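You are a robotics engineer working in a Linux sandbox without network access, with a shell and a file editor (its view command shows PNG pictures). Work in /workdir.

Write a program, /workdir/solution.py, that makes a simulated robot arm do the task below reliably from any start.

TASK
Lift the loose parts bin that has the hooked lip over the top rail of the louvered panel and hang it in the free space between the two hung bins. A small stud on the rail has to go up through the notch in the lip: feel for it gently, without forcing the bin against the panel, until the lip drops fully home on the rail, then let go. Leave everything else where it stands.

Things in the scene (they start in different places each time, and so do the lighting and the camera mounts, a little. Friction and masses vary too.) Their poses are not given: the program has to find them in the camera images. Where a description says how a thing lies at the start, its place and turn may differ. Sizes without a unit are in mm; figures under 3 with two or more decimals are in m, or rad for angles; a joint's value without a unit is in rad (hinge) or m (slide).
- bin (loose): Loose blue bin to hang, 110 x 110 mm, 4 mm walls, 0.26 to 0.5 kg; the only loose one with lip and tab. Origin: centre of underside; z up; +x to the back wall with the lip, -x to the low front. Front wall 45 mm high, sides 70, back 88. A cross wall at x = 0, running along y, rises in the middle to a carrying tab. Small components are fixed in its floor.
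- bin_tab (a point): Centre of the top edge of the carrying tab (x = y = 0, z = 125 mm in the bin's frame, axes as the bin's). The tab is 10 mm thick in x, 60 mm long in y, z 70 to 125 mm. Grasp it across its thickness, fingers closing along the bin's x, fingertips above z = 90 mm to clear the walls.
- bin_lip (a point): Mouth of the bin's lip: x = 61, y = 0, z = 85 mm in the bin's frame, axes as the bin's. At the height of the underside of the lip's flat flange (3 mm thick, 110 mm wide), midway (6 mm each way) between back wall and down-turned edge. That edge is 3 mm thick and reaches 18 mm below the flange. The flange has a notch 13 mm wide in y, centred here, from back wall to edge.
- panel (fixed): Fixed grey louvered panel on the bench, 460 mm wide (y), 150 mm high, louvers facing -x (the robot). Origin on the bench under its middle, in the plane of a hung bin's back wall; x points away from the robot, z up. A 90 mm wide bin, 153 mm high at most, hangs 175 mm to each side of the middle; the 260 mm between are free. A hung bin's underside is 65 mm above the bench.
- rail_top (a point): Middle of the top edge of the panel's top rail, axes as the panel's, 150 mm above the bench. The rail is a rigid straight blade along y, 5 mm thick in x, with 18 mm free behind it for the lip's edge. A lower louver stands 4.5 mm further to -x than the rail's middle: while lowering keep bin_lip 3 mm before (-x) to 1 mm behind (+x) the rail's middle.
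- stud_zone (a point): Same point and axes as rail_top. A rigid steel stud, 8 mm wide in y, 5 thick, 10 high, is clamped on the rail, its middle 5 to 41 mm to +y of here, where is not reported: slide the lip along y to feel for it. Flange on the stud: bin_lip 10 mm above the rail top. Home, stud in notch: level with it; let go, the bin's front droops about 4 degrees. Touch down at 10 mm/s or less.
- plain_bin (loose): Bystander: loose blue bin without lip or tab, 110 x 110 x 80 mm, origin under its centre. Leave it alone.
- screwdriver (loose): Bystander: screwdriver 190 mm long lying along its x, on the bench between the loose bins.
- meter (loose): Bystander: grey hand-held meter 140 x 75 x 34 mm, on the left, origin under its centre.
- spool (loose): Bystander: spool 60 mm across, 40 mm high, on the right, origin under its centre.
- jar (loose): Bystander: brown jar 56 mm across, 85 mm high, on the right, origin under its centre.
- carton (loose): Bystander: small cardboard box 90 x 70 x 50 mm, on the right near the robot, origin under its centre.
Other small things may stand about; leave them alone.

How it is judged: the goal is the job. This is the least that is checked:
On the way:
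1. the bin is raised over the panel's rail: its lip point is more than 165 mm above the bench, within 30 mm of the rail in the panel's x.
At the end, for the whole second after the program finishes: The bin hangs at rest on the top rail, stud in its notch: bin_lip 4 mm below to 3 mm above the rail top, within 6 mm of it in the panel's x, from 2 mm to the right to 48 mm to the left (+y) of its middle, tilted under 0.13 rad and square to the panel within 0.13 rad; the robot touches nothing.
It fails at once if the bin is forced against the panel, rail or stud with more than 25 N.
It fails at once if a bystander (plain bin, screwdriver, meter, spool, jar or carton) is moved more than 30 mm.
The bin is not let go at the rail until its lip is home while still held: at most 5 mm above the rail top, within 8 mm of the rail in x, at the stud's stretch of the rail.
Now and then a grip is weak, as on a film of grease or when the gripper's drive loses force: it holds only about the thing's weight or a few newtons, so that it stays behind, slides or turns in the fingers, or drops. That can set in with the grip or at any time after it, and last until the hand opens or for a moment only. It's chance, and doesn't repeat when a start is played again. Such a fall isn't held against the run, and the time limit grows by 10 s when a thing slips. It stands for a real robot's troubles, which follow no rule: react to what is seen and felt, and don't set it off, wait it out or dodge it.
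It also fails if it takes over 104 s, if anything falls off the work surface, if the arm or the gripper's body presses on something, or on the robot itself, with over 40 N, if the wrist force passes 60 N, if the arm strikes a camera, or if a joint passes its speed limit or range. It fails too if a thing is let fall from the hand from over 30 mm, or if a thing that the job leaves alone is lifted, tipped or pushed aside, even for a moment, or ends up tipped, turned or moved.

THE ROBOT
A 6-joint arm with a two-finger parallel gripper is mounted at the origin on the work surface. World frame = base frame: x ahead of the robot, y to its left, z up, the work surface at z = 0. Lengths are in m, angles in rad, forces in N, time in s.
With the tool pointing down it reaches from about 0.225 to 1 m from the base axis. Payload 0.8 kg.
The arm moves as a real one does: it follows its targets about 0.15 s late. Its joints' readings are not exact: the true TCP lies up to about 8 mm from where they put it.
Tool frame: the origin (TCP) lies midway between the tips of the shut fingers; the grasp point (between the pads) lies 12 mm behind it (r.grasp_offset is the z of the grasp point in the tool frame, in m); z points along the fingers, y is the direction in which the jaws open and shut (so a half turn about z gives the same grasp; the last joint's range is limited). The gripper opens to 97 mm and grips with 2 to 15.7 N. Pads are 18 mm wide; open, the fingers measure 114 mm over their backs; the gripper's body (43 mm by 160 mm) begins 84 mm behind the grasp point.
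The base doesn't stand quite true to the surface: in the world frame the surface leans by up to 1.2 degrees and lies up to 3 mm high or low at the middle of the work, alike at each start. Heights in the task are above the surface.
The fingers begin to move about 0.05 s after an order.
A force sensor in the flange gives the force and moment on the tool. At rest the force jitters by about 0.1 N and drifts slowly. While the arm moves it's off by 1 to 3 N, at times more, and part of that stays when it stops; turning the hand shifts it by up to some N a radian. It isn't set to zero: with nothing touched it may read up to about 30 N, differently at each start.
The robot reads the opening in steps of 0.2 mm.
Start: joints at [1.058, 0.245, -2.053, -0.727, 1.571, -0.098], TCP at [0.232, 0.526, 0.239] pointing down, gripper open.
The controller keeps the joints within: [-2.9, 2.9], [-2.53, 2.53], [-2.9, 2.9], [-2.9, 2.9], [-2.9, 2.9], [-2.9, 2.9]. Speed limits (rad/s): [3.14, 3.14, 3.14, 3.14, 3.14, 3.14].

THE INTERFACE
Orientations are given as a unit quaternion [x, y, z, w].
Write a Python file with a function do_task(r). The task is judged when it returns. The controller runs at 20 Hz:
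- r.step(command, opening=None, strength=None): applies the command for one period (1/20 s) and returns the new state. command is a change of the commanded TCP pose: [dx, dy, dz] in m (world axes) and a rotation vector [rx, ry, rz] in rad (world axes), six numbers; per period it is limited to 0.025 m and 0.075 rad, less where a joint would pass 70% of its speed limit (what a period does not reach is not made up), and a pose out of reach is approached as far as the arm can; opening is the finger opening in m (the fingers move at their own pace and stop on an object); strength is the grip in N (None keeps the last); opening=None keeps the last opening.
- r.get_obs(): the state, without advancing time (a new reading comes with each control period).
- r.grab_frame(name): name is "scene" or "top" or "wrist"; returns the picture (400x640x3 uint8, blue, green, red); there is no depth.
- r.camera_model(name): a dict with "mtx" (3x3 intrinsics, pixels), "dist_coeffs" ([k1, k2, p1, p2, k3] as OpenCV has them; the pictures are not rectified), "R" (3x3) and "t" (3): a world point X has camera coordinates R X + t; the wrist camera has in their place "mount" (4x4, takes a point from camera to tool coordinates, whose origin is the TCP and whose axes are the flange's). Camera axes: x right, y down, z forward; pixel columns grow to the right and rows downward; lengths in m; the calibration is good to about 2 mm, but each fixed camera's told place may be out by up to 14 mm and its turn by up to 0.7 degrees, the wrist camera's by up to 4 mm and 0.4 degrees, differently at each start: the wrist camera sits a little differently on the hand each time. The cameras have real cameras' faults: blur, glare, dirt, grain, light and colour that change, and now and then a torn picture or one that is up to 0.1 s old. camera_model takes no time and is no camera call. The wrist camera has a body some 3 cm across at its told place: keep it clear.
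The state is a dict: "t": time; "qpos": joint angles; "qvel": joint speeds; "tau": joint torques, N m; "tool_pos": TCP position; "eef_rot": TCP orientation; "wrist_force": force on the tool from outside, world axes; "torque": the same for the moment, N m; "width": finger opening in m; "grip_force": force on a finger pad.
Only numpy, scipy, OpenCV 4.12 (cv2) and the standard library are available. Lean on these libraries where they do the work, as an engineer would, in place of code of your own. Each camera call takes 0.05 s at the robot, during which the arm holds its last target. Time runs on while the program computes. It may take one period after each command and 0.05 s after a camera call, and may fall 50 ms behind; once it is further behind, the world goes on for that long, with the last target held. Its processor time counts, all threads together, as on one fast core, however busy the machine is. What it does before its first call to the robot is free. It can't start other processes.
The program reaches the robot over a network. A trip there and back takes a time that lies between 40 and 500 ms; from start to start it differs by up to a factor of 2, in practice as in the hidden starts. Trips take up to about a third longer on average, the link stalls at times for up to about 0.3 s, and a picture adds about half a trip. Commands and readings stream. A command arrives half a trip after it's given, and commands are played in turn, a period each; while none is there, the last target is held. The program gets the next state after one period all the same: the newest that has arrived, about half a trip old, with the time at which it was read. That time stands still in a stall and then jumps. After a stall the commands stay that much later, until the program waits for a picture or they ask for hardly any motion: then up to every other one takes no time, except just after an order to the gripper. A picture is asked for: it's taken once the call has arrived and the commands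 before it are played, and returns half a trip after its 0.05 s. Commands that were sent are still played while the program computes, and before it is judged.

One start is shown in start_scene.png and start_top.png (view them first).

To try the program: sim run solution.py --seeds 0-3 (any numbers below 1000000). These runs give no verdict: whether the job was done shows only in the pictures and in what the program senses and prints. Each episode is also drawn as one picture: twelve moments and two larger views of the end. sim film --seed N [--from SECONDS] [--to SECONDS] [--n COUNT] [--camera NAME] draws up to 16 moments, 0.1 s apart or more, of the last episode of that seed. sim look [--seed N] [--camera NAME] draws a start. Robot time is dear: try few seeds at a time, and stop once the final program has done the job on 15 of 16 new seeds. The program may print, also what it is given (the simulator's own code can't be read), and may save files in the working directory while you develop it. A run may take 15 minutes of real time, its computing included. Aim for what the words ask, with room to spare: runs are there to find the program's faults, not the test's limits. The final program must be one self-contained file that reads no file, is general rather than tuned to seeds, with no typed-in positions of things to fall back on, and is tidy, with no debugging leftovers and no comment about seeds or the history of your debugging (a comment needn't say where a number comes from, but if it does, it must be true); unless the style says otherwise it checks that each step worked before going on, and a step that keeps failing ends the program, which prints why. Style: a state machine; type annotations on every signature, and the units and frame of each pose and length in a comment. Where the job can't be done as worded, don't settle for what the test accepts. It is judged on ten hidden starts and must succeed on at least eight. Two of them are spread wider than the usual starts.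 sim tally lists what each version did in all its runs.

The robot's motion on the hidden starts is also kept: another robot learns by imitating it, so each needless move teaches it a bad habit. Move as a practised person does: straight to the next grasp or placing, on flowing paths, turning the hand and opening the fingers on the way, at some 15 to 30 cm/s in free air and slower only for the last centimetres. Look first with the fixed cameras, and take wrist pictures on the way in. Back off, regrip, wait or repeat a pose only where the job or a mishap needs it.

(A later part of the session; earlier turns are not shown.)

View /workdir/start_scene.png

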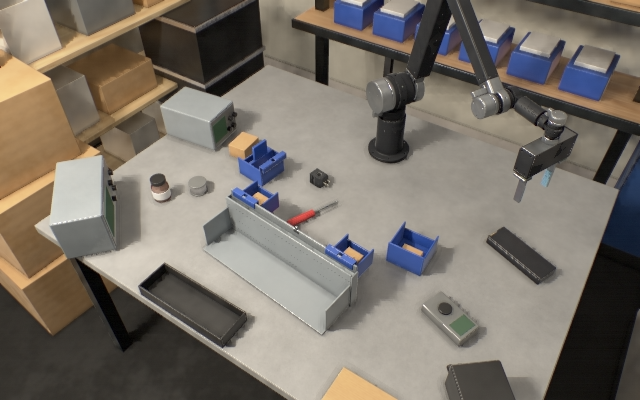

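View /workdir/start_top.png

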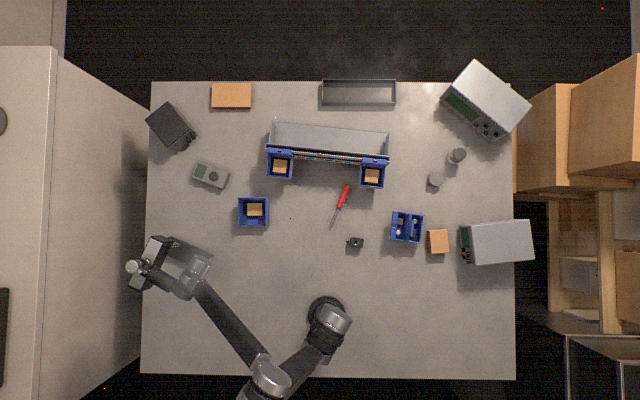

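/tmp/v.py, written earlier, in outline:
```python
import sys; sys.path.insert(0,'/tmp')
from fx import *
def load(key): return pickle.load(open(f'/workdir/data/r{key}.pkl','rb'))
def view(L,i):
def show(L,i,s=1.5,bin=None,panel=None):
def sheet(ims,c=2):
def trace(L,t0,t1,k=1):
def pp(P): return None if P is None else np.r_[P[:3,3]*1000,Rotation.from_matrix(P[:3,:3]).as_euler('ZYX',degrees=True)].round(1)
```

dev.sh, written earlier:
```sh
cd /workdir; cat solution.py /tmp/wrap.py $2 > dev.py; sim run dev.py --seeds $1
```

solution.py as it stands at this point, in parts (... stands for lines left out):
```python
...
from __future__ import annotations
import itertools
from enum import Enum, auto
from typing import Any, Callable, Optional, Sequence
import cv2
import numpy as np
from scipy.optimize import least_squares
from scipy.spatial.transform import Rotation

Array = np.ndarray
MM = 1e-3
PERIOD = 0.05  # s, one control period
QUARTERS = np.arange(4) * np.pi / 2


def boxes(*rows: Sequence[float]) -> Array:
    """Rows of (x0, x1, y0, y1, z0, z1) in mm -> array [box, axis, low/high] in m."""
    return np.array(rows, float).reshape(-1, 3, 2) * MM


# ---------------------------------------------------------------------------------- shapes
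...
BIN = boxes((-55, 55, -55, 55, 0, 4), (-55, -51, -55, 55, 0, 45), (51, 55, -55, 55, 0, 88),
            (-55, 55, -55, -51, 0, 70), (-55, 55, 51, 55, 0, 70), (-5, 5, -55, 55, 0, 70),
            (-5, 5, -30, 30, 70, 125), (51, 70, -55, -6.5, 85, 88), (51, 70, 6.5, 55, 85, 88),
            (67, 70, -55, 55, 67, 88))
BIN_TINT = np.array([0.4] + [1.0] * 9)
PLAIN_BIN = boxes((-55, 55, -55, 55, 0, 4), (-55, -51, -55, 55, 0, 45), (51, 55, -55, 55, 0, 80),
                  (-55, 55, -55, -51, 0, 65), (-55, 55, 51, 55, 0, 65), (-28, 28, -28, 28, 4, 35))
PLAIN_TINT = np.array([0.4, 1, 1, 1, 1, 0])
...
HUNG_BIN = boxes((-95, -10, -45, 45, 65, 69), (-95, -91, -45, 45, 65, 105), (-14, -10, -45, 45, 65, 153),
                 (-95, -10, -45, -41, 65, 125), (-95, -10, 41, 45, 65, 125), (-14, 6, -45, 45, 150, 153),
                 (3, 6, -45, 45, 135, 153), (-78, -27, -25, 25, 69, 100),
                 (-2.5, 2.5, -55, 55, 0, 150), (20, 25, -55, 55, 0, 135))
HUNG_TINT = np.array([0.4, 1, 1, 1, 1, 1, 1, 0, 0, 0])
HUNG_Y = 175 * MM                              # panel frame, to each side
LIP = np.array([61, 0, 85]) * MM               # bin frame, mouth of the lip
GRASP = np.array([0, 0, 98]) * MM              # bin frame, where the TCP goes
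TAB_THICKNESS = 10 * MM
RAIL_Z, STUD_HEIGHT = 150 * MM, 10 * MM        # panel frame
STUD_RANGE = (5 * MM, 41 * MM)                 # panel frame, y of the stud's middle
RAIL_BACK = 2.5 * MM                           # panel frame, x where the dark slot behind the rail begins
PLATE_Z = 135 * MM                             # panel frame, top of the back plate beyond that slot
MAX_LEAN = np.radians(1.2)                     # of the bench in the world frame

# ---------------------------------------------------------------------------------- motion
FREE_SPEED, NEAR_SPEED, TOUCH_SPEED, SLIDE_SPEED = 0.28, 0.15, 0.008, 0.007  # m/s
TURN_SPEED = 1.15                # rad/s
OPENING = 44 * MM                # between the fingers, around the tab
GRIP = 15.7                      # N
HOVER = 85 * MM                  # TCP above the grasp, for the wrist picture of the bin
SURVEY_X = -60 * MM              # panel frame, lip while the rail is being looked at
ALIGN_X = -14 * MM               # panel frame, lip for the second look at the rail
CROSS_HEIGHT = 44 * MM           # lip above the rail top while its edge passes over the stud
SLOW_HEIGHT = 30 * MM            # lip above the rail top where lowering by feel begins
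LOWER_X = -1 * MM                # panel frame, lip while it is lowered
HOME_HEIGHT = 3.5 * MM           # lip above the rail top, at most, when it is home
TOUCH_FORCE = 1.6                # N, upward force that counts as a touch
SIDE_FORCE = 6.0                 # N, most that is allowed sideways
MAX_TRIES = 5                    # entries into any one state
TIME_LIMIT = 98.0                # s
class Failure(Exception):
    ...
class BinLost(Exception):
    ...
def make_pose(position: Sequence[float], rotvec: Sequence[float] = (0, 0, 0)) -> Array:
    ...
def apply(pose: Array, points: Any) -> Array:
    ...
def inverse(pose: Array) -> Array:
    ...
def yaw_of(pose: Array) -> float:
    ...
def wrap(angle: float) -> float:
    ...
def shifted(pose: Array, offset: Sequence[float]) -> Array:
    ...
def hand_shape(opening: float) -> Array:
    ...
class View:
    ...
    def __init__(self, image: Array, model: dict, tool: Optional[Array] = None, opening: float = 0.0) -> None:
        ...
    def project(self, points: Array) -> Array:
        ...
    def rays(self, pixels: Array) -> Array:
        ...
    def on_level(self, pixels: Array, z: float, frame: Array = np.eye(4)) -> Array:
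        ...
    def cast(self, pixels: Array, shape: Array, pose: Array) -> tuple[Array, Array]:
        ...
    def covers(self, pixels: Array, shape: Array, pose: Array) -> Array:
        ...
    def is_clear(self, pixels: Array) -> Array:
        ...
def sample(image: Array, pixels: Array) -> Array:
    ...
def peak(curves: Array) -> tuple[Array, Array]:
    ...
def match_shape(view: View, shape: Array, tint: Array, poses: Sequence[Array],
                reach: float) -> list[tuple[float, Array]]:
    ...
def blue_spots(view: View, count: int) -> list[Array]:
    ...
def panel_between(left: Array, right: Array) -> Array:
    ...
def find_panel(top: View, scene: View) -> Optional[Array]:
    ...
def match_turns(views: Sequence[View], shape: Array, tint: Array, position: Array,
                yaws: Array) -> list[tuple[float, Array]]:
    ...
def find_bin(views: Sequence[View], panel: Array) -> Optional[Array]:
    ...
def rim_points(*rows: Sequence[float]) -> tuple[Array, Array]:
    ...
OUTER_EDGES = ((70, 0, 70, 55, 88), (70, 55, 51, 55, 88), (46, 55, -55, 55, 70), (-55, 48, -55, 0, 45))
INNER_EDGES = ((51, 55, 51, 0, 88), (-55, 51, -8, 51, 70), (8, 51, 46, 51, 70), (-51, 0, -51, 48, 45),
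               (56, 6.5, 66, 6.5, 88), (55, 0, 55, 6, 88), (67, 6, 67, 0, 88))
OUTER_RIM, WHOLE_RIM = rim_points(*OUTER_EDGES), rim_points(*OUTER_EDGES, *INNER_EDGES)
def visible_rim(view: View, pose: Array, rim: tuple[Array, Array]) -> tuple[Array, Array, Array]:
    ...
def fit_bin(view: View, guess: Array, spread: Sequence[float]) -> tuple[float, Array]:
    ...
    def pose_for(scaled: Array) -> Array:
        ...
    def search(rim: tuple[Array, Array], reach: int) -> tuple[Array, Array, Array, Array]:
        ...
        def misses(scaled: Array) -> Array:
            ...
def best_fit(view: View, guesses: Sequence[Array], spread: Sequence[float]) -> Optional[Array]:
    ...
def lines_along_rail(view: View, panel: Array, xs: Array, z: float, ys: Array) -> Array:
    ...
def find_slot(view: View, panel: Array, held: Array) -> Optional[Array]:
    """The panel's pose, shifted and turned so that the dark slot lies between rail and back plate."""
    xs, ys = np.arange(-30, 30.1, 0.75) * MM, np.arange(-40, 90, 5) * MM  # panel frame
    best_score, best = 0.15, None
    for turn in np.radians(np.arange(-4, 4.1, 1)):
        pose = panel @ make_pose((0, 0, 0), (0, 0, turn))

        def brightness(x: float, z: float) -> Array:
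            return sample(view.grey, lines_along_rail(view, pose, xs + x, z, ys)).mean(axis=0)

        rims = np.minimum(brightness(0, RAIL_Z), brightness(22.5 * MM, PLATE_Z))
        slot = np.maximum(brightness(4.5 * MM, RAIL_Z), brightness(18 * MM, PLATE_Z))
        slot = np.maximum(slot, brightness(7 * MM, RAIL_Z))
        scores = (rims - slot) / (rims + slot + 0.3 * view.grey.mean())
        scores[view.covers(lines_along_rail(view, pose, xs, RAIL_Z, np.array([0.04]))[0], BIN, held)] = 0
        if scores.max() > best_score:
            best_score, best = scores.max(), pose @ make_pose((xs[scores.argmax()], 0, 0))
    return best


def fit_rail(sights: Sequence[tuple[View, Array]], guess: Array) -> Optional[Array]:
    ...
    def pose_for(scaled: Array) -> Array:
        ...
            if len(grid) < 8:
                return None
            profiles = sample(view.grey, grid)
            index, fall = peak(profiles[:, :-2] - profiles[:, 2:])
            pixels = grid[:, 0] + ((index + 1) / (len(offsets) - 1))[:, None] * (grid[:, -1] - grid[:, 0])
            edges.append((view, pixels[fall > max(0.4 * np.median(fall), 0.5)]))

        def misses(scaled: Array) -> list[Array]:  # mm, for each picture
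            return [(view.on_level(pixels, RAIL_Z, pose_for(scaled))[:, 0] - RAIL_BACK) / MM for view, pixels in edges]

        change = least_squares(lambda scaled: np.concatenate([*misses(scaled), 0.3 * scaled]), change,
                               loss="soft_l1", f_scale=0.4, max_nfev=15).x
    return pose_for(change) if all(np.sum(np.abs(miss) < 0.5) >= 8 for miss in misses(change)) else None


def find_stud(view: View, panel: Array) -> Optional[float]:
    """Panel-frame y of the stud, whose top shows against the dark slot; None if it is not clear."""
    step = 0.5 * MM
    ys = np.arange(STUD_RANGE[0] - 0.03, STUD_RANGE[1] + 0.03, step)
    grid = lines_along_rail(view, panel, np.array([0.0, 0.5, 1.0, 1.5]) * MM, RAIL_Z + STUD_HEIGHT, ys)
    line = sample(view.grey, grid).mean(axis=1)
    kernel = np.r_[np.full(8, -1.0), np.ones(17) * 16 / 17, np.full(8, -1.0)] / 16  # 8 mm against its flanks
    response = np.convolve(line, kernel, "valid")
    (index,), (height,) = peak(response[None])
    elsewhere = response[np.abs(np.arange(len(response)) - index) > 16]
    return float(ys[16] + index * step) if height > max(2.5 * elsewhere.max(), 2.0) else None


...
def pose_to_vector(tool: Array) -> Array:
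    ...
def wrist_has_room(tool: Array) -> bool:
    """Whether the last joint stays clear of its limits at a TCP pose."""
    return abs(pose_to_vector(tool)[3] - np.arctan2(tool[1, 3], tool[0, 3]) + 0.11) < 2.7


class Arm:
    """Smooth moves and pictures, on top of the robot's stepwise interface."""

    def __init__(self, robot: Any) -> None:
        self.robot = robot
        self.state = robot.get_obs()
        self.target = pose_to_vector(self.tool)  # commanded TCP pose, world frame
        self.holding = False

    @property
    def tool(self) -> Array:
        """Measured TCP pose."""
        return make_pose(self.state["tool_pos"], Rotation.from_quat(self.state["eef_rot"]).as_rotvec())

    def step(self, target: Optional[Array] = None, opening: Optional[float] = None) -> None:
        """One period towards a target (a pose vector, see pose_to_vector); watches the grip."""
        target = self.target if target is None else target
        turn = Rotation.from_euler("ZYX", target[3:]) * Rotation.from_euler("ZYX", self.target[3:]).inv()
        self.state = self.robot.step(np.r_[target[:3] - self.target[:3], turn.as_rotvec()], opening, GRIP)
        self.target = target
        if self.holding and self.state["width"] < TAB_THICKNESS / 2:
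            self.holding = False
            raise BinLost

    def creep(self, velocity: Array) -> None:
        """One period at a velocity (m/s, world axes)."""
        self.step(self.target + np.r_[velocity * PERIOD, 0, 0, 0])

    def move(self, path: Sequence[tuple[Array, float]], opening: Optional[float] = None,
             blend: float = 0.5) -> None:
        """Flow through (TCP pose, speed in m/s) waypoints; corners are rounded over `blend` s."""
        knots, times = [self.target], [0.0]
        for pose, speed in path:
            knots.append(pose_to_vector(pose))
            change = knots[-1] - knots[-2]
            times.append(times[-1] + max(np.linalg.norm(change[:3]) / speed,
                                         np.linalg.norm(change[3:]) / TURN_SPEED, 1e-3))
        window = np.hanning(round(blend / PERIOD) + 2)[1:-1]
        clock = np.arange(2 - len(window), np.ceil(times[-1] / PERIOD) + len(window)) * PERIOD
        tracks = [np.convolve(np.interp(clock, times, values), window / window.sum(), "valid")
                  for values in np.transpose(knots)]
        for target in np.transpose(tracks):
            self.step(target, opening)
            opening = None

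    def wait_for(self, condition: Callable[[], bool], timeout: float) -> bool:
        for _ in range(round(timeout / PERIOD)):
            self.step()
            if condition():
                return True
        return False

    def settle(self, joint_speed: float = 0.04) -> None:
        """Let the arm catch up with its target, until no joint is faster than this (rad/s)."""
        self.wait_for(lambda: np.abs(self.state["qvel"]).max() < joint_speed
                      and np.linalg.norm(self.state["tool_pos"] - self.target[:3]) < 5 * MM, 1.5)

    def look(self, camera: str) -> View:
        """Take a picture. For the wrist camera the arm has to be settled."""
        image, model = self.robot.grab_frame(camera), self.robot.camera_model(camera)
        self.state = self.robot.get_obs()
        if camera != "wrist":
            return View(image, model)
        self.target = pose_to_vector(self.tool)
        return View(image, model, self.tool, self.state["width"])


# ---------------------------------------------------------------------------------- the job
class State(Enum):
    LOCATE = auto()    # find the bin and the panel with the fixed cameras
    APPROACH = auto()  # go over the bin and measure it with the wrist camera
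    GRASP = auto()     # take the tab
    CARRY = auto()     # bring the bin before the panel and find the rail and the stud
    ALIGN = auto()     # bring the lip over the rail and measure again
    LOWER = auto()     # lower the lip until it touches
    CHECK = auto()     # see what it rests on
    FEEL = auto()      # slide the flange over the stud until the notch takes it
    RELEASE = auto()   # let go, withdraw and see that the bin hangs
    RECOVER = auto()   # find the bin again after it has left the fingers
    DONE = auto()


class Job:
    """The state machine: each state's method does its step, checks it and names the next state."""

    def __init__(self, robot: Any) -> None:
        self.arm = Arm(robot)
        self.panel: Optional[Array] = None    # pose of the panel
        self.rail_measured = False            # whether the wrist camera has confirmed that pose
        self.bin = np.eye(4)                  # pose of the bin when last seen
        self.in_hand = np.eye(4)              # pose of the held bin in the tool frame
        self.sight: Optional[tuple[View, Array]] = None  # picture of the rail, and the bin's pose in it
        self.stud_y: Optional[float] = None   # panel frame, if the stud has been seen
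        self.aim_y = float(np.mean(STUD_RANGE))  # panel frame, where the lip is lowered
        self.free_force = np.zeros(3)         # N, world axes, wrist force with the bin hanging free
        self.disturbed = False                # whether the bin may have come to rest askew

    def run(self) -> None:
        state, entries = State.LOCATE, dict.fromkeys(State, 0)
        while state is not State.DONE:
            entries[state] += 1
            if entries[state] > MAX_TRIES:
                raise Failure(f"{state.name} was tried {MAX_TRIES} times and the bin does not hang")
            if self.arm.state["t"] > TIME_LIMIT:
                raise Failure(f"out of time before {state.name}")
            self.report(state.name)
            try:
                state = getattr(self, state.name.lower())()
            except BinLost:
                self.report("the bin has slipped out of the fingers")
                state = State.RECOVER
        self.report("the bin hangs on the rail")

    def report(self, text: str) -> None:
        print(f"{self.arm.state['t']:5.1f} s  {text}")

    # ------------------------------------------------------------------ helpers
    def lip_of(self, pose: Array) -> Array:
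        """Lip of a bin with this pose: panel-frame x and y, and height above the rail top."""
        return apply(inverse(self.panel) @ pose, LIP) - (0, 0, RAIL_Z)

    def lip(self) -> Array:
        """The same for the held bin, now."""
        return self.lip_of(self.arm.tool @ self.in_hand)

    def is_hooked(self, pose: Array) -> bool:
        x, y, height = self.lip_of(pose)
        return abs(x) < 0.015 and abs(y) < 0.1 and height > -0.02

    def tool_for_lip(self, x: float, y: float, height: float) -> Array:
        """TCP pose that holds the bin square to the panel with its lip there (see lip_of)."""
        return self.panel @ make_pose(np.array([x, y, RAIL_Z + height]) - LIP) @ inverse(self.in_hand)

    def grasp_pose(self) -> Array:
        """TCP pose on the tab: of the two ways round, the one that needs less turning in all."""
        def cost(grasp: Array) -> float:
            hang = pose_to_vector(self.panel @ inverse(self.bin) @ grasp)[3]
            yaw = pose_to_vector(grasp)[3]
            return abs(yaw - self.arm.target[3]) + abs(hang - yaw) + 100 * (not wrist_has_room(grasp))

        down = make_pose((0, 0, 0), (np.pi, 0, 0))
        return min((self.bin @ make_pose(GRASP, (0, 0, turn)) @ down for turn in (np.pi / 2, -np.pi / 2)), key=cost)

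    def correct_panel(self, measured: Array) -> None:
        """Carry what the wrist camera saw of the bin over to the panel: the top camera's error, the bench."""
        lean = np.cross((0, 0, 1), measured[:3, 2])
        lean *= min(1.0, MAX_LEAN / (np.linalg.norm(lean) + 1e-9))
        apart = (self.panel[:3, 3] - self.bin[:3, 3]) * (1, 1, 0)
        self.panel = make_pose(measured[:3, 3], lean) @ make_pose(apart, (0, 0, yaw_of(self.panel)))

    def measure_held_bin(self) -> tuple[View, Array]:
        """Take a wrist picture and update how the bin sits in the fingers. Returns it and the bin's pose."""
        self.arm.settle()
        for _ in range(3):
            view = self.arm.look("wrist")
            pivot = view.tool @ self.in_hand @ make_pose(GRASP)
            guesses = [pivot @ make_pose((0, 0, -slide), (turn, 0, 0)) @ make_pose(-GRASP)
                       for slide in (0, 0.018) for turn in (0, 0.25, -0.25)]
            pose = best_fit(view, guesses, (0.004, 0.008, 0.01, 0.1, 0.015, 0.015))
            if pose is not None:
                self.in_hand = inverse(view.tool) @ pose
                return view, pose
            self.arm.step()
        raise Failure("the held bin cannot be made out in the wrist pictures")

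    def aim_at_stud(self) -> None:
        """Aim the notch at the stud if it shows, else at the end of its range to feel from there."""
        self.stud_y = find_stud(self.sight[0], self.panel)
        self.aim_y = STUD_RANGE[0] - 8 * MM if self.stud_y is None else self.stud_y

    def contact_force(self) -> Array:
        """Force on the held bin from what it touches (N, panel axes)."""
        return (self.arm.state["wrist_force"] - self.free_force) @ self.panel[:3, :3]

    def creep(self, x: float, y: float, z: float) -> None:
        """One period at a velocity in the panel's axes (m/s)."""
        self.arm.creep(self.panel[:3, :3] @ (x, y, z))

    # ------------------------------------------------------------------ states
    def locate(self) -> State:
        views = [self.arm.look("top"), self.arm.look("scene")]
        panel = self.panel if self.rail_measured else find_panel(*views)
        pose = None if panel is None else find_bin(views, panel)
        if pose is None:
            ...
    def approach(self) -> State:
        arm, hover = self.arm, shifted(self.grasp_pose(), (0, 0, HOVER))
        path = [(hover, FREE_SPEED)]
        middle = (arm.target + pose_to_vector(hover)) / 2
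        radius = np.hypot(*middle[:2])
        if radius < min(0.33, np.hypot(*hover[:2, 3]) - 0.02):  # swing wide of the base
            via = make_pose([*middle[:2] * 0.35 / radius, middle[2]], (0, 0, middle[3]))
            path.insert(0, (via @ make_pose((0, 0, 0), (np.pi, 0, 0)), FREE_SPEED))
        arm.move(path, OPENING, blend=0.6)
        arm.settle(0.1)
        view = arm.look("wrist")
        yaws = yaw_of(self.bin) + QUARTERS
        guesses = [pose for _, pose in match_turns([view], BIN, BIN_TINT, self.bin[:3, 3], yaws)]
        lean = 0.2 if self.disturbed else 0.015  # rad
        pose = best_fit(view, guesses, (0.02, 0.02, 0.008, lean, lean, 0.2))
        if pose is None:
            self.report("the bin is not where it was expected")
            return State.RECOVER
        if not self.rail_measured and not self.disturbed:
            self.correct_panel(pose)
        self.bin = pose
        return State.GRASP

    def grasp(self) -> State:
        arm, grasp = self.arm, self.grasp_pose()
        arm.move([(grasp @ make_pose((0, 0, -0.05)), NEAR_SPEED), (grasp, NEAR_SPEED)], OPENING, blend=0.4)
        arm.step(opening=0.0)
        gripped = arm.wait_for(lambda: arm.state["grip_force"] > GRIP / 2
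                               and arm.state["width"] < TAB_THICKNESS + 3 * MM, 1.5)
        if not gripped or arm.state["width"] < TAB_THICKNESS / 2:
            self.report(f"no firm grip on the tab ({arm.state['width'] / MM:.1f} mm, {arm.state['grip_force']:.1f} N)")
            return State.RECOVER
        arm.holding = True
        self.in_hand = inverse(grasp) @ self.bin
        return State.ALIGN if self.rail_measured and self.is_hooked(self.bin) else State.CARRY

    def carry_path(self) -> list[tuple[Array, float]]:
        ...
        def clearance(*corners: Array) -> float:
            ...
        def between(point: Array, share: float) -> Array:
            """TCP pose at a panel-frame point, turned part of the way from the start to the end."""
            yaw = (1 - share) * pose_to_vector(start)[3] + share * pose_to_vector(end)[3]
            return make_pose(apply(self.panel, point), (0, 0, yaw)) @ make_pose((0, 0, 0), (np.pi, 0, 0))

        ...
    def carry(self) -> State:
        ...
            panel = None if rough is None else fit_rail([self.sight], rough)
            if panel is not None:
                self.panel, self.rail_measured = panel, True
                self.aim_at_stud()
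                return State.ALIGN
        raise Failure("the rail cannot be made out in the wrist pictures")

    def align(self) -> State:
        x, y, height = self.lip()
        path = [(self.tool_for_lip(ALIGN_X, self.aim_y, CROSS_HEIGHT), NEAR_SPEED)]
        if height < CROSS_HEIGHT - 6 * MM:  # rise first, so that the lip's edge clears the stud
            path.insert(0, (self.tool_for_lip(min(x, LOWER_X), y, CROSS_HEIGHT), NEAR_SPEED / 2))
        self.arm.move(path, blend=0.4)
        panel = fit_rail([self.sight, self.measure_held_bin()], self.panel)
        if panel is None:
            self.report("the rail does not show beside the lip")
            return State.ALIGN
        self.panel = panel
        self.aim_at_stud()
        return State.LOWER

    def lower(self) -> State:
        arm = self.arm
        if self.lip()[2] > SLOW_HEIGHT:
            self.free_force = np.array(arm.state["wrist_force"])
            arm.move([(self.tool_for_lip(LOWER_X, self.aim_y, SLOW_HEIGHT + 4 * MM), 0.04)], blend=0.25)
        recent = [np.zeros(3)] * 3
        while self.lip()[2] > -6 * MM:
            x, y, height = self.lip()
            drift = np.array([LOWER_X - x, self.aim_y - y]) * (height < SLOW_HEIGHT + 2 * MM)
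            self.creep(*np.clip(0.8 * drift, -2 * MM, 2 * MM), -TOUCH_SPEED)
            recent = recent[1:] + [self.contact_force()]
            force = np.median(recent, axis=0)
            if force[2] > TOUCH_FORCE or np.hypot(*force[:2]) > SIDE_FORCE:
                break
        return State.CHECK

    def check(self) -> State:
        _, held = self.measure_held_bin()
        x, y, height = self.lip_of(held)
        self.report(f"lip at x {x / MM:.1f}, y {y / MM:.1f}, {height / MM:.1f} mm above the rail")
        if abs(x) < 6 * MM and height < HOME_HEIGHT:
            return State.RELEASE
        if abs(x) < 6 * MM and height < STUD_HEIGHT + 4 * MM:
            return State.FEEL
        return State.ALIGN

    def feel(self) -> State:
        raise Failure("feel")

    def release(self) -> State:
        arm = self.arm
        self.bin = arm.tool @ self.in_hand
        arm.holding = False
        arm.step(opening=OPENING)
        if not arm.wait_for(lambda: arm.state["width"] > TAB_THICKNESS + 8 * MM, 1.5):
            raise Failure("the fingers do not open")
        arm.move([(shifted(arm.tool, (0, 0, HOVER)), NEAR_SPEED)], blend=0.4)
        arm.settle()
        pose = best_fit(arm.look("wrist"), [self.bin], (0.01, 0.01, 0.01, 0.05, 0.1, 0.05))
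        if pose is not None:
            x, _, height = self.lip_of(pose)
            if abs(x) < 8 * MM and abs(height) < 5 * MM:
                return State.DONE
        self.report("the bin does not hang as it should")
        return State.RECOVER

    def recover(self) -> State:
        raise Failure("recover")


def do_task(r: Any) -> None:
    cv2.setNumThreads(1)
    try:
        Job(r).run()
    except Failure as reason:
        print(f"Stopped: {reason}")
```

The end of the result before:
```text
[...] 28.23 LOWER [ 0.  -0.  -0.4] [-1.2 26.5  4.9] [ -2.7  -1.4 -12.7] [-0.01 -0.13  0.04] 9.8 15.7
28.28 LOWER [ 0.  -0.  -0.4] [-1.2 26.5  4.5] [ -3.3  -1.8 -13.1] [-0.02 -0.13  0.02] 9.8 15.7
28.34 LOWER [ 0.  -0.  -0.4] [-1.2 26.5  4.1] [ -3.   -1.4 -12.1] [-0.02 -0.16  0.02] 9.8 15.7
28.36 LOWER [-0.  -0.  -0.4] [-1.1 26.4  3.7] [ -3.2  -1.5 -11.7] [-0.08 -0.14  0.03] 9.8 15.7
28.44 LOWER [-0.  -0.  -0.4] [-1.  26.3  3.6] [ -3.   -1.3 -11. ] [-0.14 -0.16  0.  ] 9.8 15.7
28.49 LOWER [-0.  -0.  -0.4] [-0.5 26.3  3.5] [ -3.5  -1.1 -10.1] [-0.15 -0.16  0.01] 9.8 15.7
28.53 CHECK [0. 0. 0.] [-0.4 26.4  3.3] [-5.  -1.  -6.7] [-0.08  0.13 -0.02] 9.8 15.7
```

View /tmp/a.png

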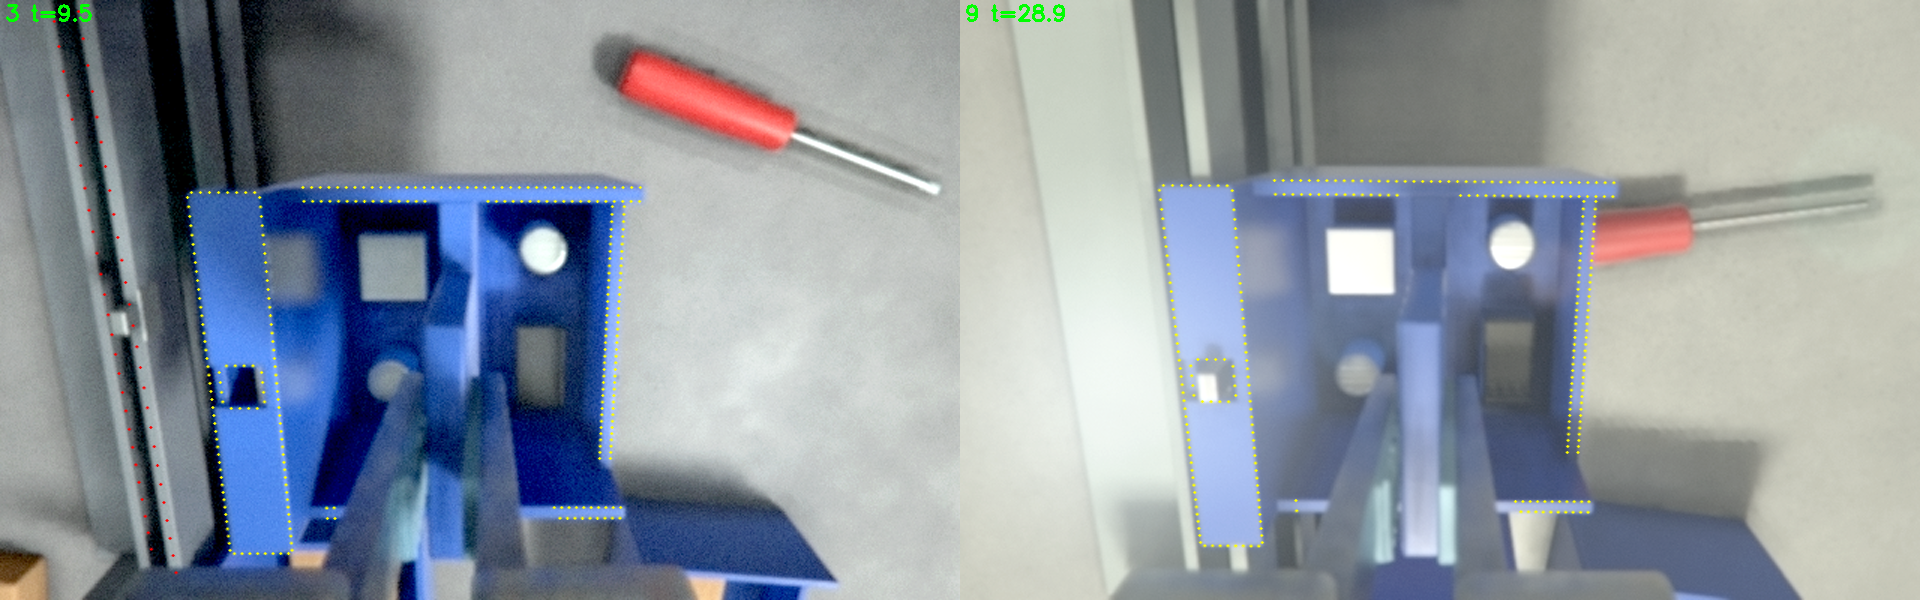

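```bash
cd /tmp; cat > t3.py <<'E'
from v import *
import solution as S
ls=S.least_squares
def spy(f,x,**k):
    r=ls(f,x,**k);k2=dict(k,max_nfev=200);r2=ls(f,x,**k2);print(len(r.fun),r.nfev,r.status,r.x.round(3),round(r.cost,2),'|',r2.nfev,r2.x.round(3),round(r2.cost,2));return r
S.least_squares=spy
L=load(307473);v=view(L,3)
P=[e[2] for e in L['ev'] if e[0]=='find_slot'][0];B=[e[2][1] for e in L['ev'] if e[0]=='fit_bin' and e[1]==3][0]
print(pp(S.fit_rail([(v,B)],P)))
L=load(89297);g=lambda i:(view(L,i),[e[2][1] for e in L['ev'] if e[0]=='fit_bin' and e[1]==i][0])
P=[e[2] for e in L['ev'] if e[0]=='fit_rail'][0]
for j in (4,6,8,9): print(pp(S.fit_rail([g(3),g(j)],P)))
S.fit_bin(g(4)[0],g(4)[1]@make_pose((.002,.003,.004)),(0.004, 0.008, 0.01, 0.1, 0.015, 0.015))
E
python3 t3.py
```

```text
106 15 0 [-4.074 25.015 -0.062 -0.225] 3.32 | 19 [-4.126 25.33  -0.053 -0.221] 3.31
None
130 7 2 [ 0.098 -0.596  0.185  0.023] 0.83 | 7 [ 0.098 -0.596  0.185  0.023] 0.83
131 9 3 [ 0.099 -0.604  0.231  0.028] 0.14 | 9 [ 0.099 -0.604  0.231  0.028] 0.14
[557.1  24.6  -9.8  -7.6   0.5   1.2]
130 12 2 [ 0.076 -0.465 -0.05  -0.006] 0.06 | 12 [ 0.076 -0.465 -0.05  -0.006] 0.06
131 3 2 [ 0.077 -0.469 -0.063 -0.008] 0.08 | 3 [ 0.077 -0.469 -0.063 -0.008] 0.08
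[556.4  24.3  -8.7  -7.7   0.5   1.1]
128 9 2 [ 0.079 -0.484  0.06   0.008] 0.06 | 9 [ 0.079 -0.484  0.06   0.008] 0.06
130 3 2 [ 0.08  -0.487  0.125  0.015] 0.08 | 3 [ 0.08  -0.487  0.125  0.015] 0.08
[556.5  24.5  -8.8  -7.7   0.5   1.2]
123 8 2 [ 0.129 -0.789  0.03   0.004] 0.07 | 8 [ 0.129 -0.789  0.03   0.004] 0.07
127 4 2 [ 0.13  -0.791  0.107  0.012] 0.07 | 4 [ 0.13  -0.791  0.107  0.012] 0.07
[558.   24.3 -11.3  -7.7   0.5   1.2]
144 8 0 [-0.435 -0.398 -0.396  0.037  0.427  0.039] 55.32 | 20 [ 0.489 -0.381 -0.572  0.034  4.674  0.226] 54.03
154 5 2 [-0.506 -0.395 -0.382  0.016  0.104  0.016] 10.01 | 5 [-0.506 -0.395 -0.382  0.016  0.104  0.016] 10.01
288 8 2 [-0.493 -0.374 -0.406  0.005  0.048  0.018] 28.77 | 8 [-0.493 -0.374 -0.406  0.005  0.048  0.018] 28.77
280 4 2 [-0.499 -0.375 -0.401  0.001  0.008  0.001] 18.79 | 4 [-0.499 -0.375 -0.401  0.001  0.008  0.001] 18.79
```

```bash
cd /workdir; python3 - <<'E'
s=open('solution.py').read()
def rep(a,b):
    global s
    assert s.count(a)==1,(a,s.count(a)); s=s.replace(a,b)
def block(a,b,new):
    global s
    i=s.index(a); j=s.index(b,i); s=s[:i]+new+s[j:]
block('        def misses(scaled: Array) -> list[Array]','def find_stud','''        def misses(scaled: Array) -> list[Array]:
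            """For each picture, how many pixels the edge points lie beside the model's edge."""
            result = []
            for view, pixels in edges:
                (a,), (b,) = lines_along_rail(view, pose_for(scaled), np.array([RAIL_BACK]), RAIL_Z, ys[[0, -1]])
                result.append((pixels - a) @ ((b - a)[::-1] * (1, -1)) / np.linalg.norm(b - a))
            return result

        change = least_squares(lambda scaled: np.concatenate([*misses(scaled), 0.5 * scaled]), change,
                               loss="soft_l1", f_scale=0.7, max_nfev=25).x
    return pose_for(change) if all(np.sum(np.abs(miss) < 1) >= 8 for miss in misses(change)) else None


''')
rep('''        slot = np.maximum(brightness(4.5 * MM, RAIL_Z), brightness(18 * MM, PLATE_Z))
        slot = np.maximum(slot, brightness(7 * MM, RAIL_Z))
''','''        slot = (brightness(4.5 * MM, RAIL_Z) + brightness(6.5 * MM, RAIL_Z)) / 2
''')
block('FREE_SPEED, NEAR','MAX_TRIES','''FREE_SPEED, NEAR_SPEED = 0.28, 0.15       # m/s
TOUCH_SPEED, SLIDE_SPEED = 0.0045, 0.006  # m/s; contacts are stiff and are felt a round trip late
TURN_SPEED = 1.15                # rad/s
OPENING = 44 * MM                # between the fingers, around the tab
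GRIP = 15.7                      # N
HOVER = 85 * MM                  # TCP above the grasp, for the wrist picture of the bin
SEARCH_Z = 0.27                  # world frame, TCP while looking for a lost bin
SURVEY_X = -60 * MM              # panel frame, lip for the first look at the rail
ALIGN_X = -14 * MM               # panel frame, lip for the second look at the rail
LOWER_X = -0.7 * MM              # panel frame, lip while it is lowered
CROSS_HEIGHT = 46 * MM           # lip above the rail top while its edge passes over the stud
SLOW_HEIGHT = 34 * MM            # lip above the rail top where lowering by feel begins
HANG_TILT = np.radians(2)        # front up, which keeps the bin's underside clear of the lower louver
TOUCH_FORCE = 2.2                # N, upward force that counts as a touch
SIDE_FORCE = 5.0                 # N, sideways force that counts as a touch
''')
rep('''        self.holding = False

    @property''','''        self.holding = False
        self.fresh = True  # whether the last period brought a new reading

    @property''')
rep('''        self.state = self.robot.step(np.r_[target[:3] - self.target[:3], turn.as_rotvec()], opening, GRIP)
        self.target = target
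''','''        state = self.robot.step(np.r_[target[:3] - self.target[:3], turn.as_rotvec()], opening, GRIP)
        self.state, self.target, self.fresh = state, target, state["t"] > self.state["t"]
''')
block('    def creep(self, velocity','    def move(','''    def nudge(self, offset: Array) -> None:
        """One period that shifts the target by an offset in world axes."""
        self.step(self.target + np.r_[offset, 0, 0, 0])

''')
rep('''        self.disturbed = False ''','''        self.in_notch = False                 # whether the stud has been felt inside the notch
        self.tab_offset = 0.0                 # tool frame, y at which the wrist camera sees a held tab
        self.start = self.arm.tool            # TCP pose from which the fixed cameras have a free view
        self.disturbed = False ''')
rep('''        return self.panel @ make_pose(np.array([x, y, RAIL_Z + height]) - LIP) @ inverse(self.in_hand)
''','''        lip = make_pose((x, y, RAIL_Z + height), (0, HANG_TILT, 0))
        return self.panel @ lip @ make_pose(-LIP) @ inverse(self.in_hand)
''')
rep("down = make_pose((0, 0, 0), (np.pi, 0, 0))\n","down = DOWN @ make_pose((0, -self.tab_offset, 0))\n")
s=s.replace("@ make_pose((0, 0, 0), (np.pi, 0, 0))","@ DOWN")
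rep("QUARTERS = np.arange(4) * np.pi / 2\n","QUARTERS = np.arange(4) * np.pi / 2\nDOWN = np.diag([1.0, -1, -1, 1])  # turns a level pose into a TCP pose that points down\n")
rep('''                self.in_hand = inverse(view.tool) @ pose
''','''                self.in_hand = inverse(view.tool) @ pose
                self.tab_offset = float(np.clip(apply(self.in_hand, GRASP)[1], -5 * MM, 5 * MM))
''')
block('    def creep(self, x','    # ------------------------------------------------------------------ states','''    def is_touching(self) -> bool:
        force = self.contact_force()
        return force[2] > TOUCH_FORCE or np.hypot(*force[:2]) > SIDE_FORCE

    def nudge(self, offset: Any) -> None:
        """One period that shifts the hand by an offset in the panel's axes."""
        self.arm.nudge(self.panel[:3, :3] @ offset)

    def creep(self, speed_y: float, speed_z: float) -> None:
        """One period along the rail and up (m/s), steering the lip to LOWER_X. Holds still on a stale reading."""
        speed_x = np.clip(1.5 * (LOWER_X - self.lip()[0]), -4 * MM, 4 * MM)
        self.nudge(np.array([speed_x, speed_y, speed_z]) * PERIOD * self.arm.fresh)

    def ease_off(self) -> bool:
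        """Take back the travel that was under way at a touch. Returns whether the touch was real."""
        force = self.contact_force()
        self.nudge(force / np.linalg.norm(force) * TOUCH_SPEED * 0.3)
        return self.arm.wait_for(lambda: self.arm.fresh and self.is_touching(), 0.2)

''')
rep('''        return State.ALIGN if self.rail_measured and self.is_hooked(self.bin) else State.CARRY
''','''        if not (self.rail_measured and self.is_hooked(self.bin)):
            return State.CARRY
        _, y, height = self.lip()
        arm.move([(self.tool_for_lip(LOWER_X, y, max(height, 0) + 6 * MM), 0.02)], blend=0.3)
        self.measure_held_bin()
        self.free_force = np.array(arm.state["wrist_force"])
        return State.LOWER
''')
block('    def align(self)','    def release(self)','''    def align(self) -> State:
        arm, (_, y, height) = self.arm, self.lip()
        path = [(self.tool_for_lip(ALIGN_X, self.aim_y, CROSS_HEIGHT), NEAR_SPEED)]
        if self.is_hooked(arm.tool @ self.in_hand):  # straight up first, until the lip's edge is clear
            path.insert(0, (shifted(arm.tool, (0, 0, CROSS_HEIGHT - height)), 0.04))
        elif height < CROSS_HEIGHT - 8 * MM:  # the bin has slid down in the fingers
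            path.insert(0, (self.tool_for_lip(SURVEY_X / 2, y, CROSS_HEIGHT), NEAR_SPEED))
        arm.move(path, blend=0.4)
        panel = fit_rail([self.sight, self.measure_held_bin()], self.panel)
        if panel is None:
            self.report("the rail does not show beside the lip")
            return State.CARRY if self.lip()[0] < ALIGN_X / 2 else State.ALIGN
        self.panel, self.in_notch = panel, False
        self.aim_at_stud()
        self.free_force = np.array(arm.state["wrist_force"])
        arm.move([(self.tool_for_lip(LOWER_X, self.aim_y, CROSS_HEIGHT - 2 * MM), 0.05),
                  (self.tool_for_lip(LOWER_X, self.aim_y, SLOW_HEIGHT + 2 * MM), 0.03)], blend=0.25)
        return State.LOWER

    def lower(self) -> State:
        for _ in range(round(20 / PERIOD)):
            x, y, height = self.lip()
            if height < -7 * MM or (self.is_touching() and self.ease_off()):
                break
            on_line = np.clip(2 - np.hypot(x - LOWER_X, (y - self.aim_y) / 1.3) / (0.8 * MM), 0, 1)
            self.creep(np.clip(1.5 * (self.aim_y - y), -SLIDE_SPEED, SLIDE_SPEED), -TOUCH_SPEED * on_line)
        return State.CHECK

    def check(self) -> State:
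        _, held = self.measure_held_bin()
        x, y, height = self.lip_of(held)
        self.report(f"lip at x {x / MM:.1f}, y {y / MM:.1f}, {height / MM:.1f} mm above the rail")
        if abs(x) > 6 * MM or not -6 * MM < height < STUD_HEIGHT + 5 * MM:
            return State.ALIGN
        return State.RELEASE if height < STUD_HEIGHT * (0.75 if self.in_notch else 0.45) else State.FEEL

    def feel(self) -> State:
        _, y, rest_height = self.lip()
        low, high = STUD_RANGE[0] - STUD_MARGIN, STUD_RANGE[1] + STUD_MARGIN
        goals = [high, low] if self.stud_y is None else [y + 7 * MM, y - 7 * MM, high, low]
        for goal in goals:
            way = np.sign(goal - self.lip()[1])
            while way * (goal - self.lip()[1]) > 0 and self.arm.state["t"] < TIME_LIMIT:
                force, (_, y, height) = self.contact_force(), self.lip()
                blocked = -way * force[1] > SIDE_FORCE / 2 + 0.8 * max(force[2], 0)  # more than friction
                if blocked:
                    self.nudge((0, -way * 2 * MM, 0.5 * MM))
                    self.arm.wait_for(lambda: not self.is_touching(), 0.6)
                    self.aim_y, self.in_notch = y - way * 2.5 * MM, True
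                    return State.LOWER
                if height < rest_height - 3 * MM:
                    self.aim_y = y
                    return State.LOWER
                if force[2] < TOUCH_FORCE / 2:  # nothing under the flange: it may be over the notch
                    self.creep(0, -TOUCH_SPEED / 2)
                else:
                    self.creep(way * SLIDE_SPEED, np.clip(0.4 * MM * (force[2] - 3), -TOUCH_SPEED, TOUCH_SPEED))
        self.report("the notch did not find the stud")
        return State.ALIGN

''')
rep("STUD_RANGE[0] - 8 * MM if","STUD_RANGE[0] - STUD_MARGIN if")
rep("RAIL_BACK = 2.5","STUD_MARGIN = 10 * MM                          # for the fixed cameras' error in the panel's y\nRAIL_BACK = 2.5")
rep('''                self.report("the bin has slipped out of the fingers")
''','''                self.report("the bin has slipped out of the fingers")
                self.bin = self.arm.tool @ self.in_hand
''')
block('    def recover(self)','def do_task','''    def recover(self) -> State:
        arm, self.disturbed = self.arm, True
        if arm.state["width"] < OPENING / 2:
            arm.step(opening=OPENING)
            arm.wait_for(lambda: arm.state["width"] > TAB_THICKNESS + 8 * MM, 0.6)
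        above = make_pose([*self.bin[:2, 3], SEARCH_Z], (0, 0, arm.target[3])) @ DOWN
        rise = shifted(arm.tool, (0, 0, max(0.0, 0.2 - arm.tool[2, 3])))
        arm.move([(rise, NEAR_SPEED), (above, NEAR_SPEED)])
        arm.settle()
        view = arm.look("wrist")
        if self.rail_measured and self.is_hooked(self.bin):
            hung = [self.panel @ make_pose((0, self.lip_of(self.bin)[1], RAIL_Z + height), (0, -0.07, 0))
                    @ make_pose(-LIP) for height in (0, STUD_HEIGHT)]
            pose = best_fit(view, hung, (0.01, 0.02, 0.01, 0.15, 0.1, 0.05))
            if pose is not None and self.is_hooked(pose):
                self.bin = pose
                return State.GRASP
        pose = find_bin([view], self.panel)
        if pose is not None:
            self.bin = pose
            return State.APPROACH
        arm.move([(self.start, FREE_SPEED)])
        return State.LOCATE


''')
open('solution.py','w').write(s)
E
bash /tmp/dev.sh 0-3
```

```text
seed 0: ran (23.28 s, 0.97 s of it while the program computed)
  peaks (forces smoothed over 0.04 s; joint_speed as a share of its limit): {'wrist_N': 24.14, 'joint_speed': 0.28}
  printed:
    key 20026
      0.0 s  LOCATE
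      0.4 s  APPROACH
      3.2 s  GRASP
      4.7 s  CARRY
      7.6 s  ALIGN
     10.7 s  LOWER
     10.8 s  CHECK
     11.1 s  lip at x -5.3, y -5.2, 30.5 mm above the rail
     11.1 s  ALIGN
     13.5 s  LOWER
     13.6 s  CHECK
     13.9 s  lip at x -5.2, y -4.5, 35.1 mm above the rail
     13.9 s  ALIGN
     15.9 s  LOWER
     16.2 s  CHECK
     16.5 s  lip at x -4.2, y -5.6, 32.9 mm above the rail
     16.5 s  ALIGN
     18.6 s  LOWER
     18.8 s  CHECK
     19.0 s  lip at x -3.8, y -4.0, 32.6 mm above the rail
     19.0 s  ALIGN
     21.4 s  LOWER
     21.4 s  CHECK
     21.7 s  lip at x -2.7, y -5.1, 29.5 mm above the rail
    Stopped ALIGN was tried 5 times and the bin does not hang
    shares [1.0, 0.92, 0.93, 0.91, 0.87, 0.83, 0.91, 0.89, 0.85, 0.76, 0.77, 0.76, 0.77, 0.76, 0.79, 0.78, 0.81, 0.78, 0.77, 0.79, 0.77, 0.77, 0.8] stud [None, None, None, None, None, None]
seed 1: ran (27.06 s, 0.4 s of it while the program computed)
  peaks (forces smoothed over 0.04 s; joint_speed as a share of its limit): {'wrist_N': 5.1, 'joint_speed': 0.3}
  printed:
    key 307473
      0.0 s  LOCATE
      0.4 s  APPROACH
      4.8 s  GRASP
      6.4 s  CARRY
      9.7 s  ALIGN
     11.6 s  LOWER
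     23.7 s  CHECK
     24.0 s  lip at x 0.2, y 14.9, -1.3 mm above the rail
     24.0 s  RELEASE
     25.7 s  the bin hangs on the rail
    shares [1.0, 0.93, 0.96, 0.97, 0.98] stud [16.4, 16.1]
seed 2: ran (29.36 s, 0.33 s of it while the program computed)
  peaks (forces smoothed over 0.04 s; joint_speed as a share of its limit): {'wrist_N': 9.37, 'joint_speed': 0.46}
  printed:
    key 89297
      0.0 s  LOCATE
      0.5 s  APPROACH
      5.2 s  GRASP
      6.8 s  CARRY
     10.5 s  ALIGN
     12.6 s  LOWER
     21.8 s  CHECK
     22.2 s  lip at x 0.1, y 27.6, 4.7 mm above the rail
     22.2 s  FEEL
     24.2 s  LOWER
     24.2 s  CHECK
     26.0 s  lip at x -2.8, y 28.3, 4.6 mm above the rail
     26.0 s  RELEASE
     28.0 s  the bin hangs on the rail
    shares [1.0, 0.97, 0.97, 0.97, 0.99, 0.97] stud [24.7, 26.4]
seed 3: stopped at 21.33 s: the force at the wrist passed 60 N (21.33 s, 0.68 s of it while the program computed)
  peaks (forces smoothed over 0.04 s; joint_speed as a share of its limit): {'wrist_N': 60.5, 'joint_speed': 0.44}
  printed:
    key 42735
      0.0 s  LOCATE
      0.3 s  APPROACH
      2.3 s  GRASP
      3.7 s  CARRY
      6.7 s  ALIGN
      9.4 s  LOWER
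      9.5 s  CHECK
      9.8 s  lip at x 0.9, y -4.5, 30.1 mm above the rail
      9.8 s  ALIGN
     13.4 s  LOWER
     13.5 s  CHECK
     13.8 s  lip at x -10.9, y -4.7, 53.3 mm above the rail
     13.8 s  ALIGN
     14.9 s  the rail does not show beside the lip
     14.9 s  CARRY
     17.6 s  ALIGN
seed 0 drawn, picture: /workdir/pics/film_27_0.png
seed 1 drawn, picture: /workdir/pics/film_27_1.png
seed 2 drawn, picture: /workdir/pics/film_27_2.png
seed 3 drawn, picture: /workdir/pics/film_27_3.png
4 run
```

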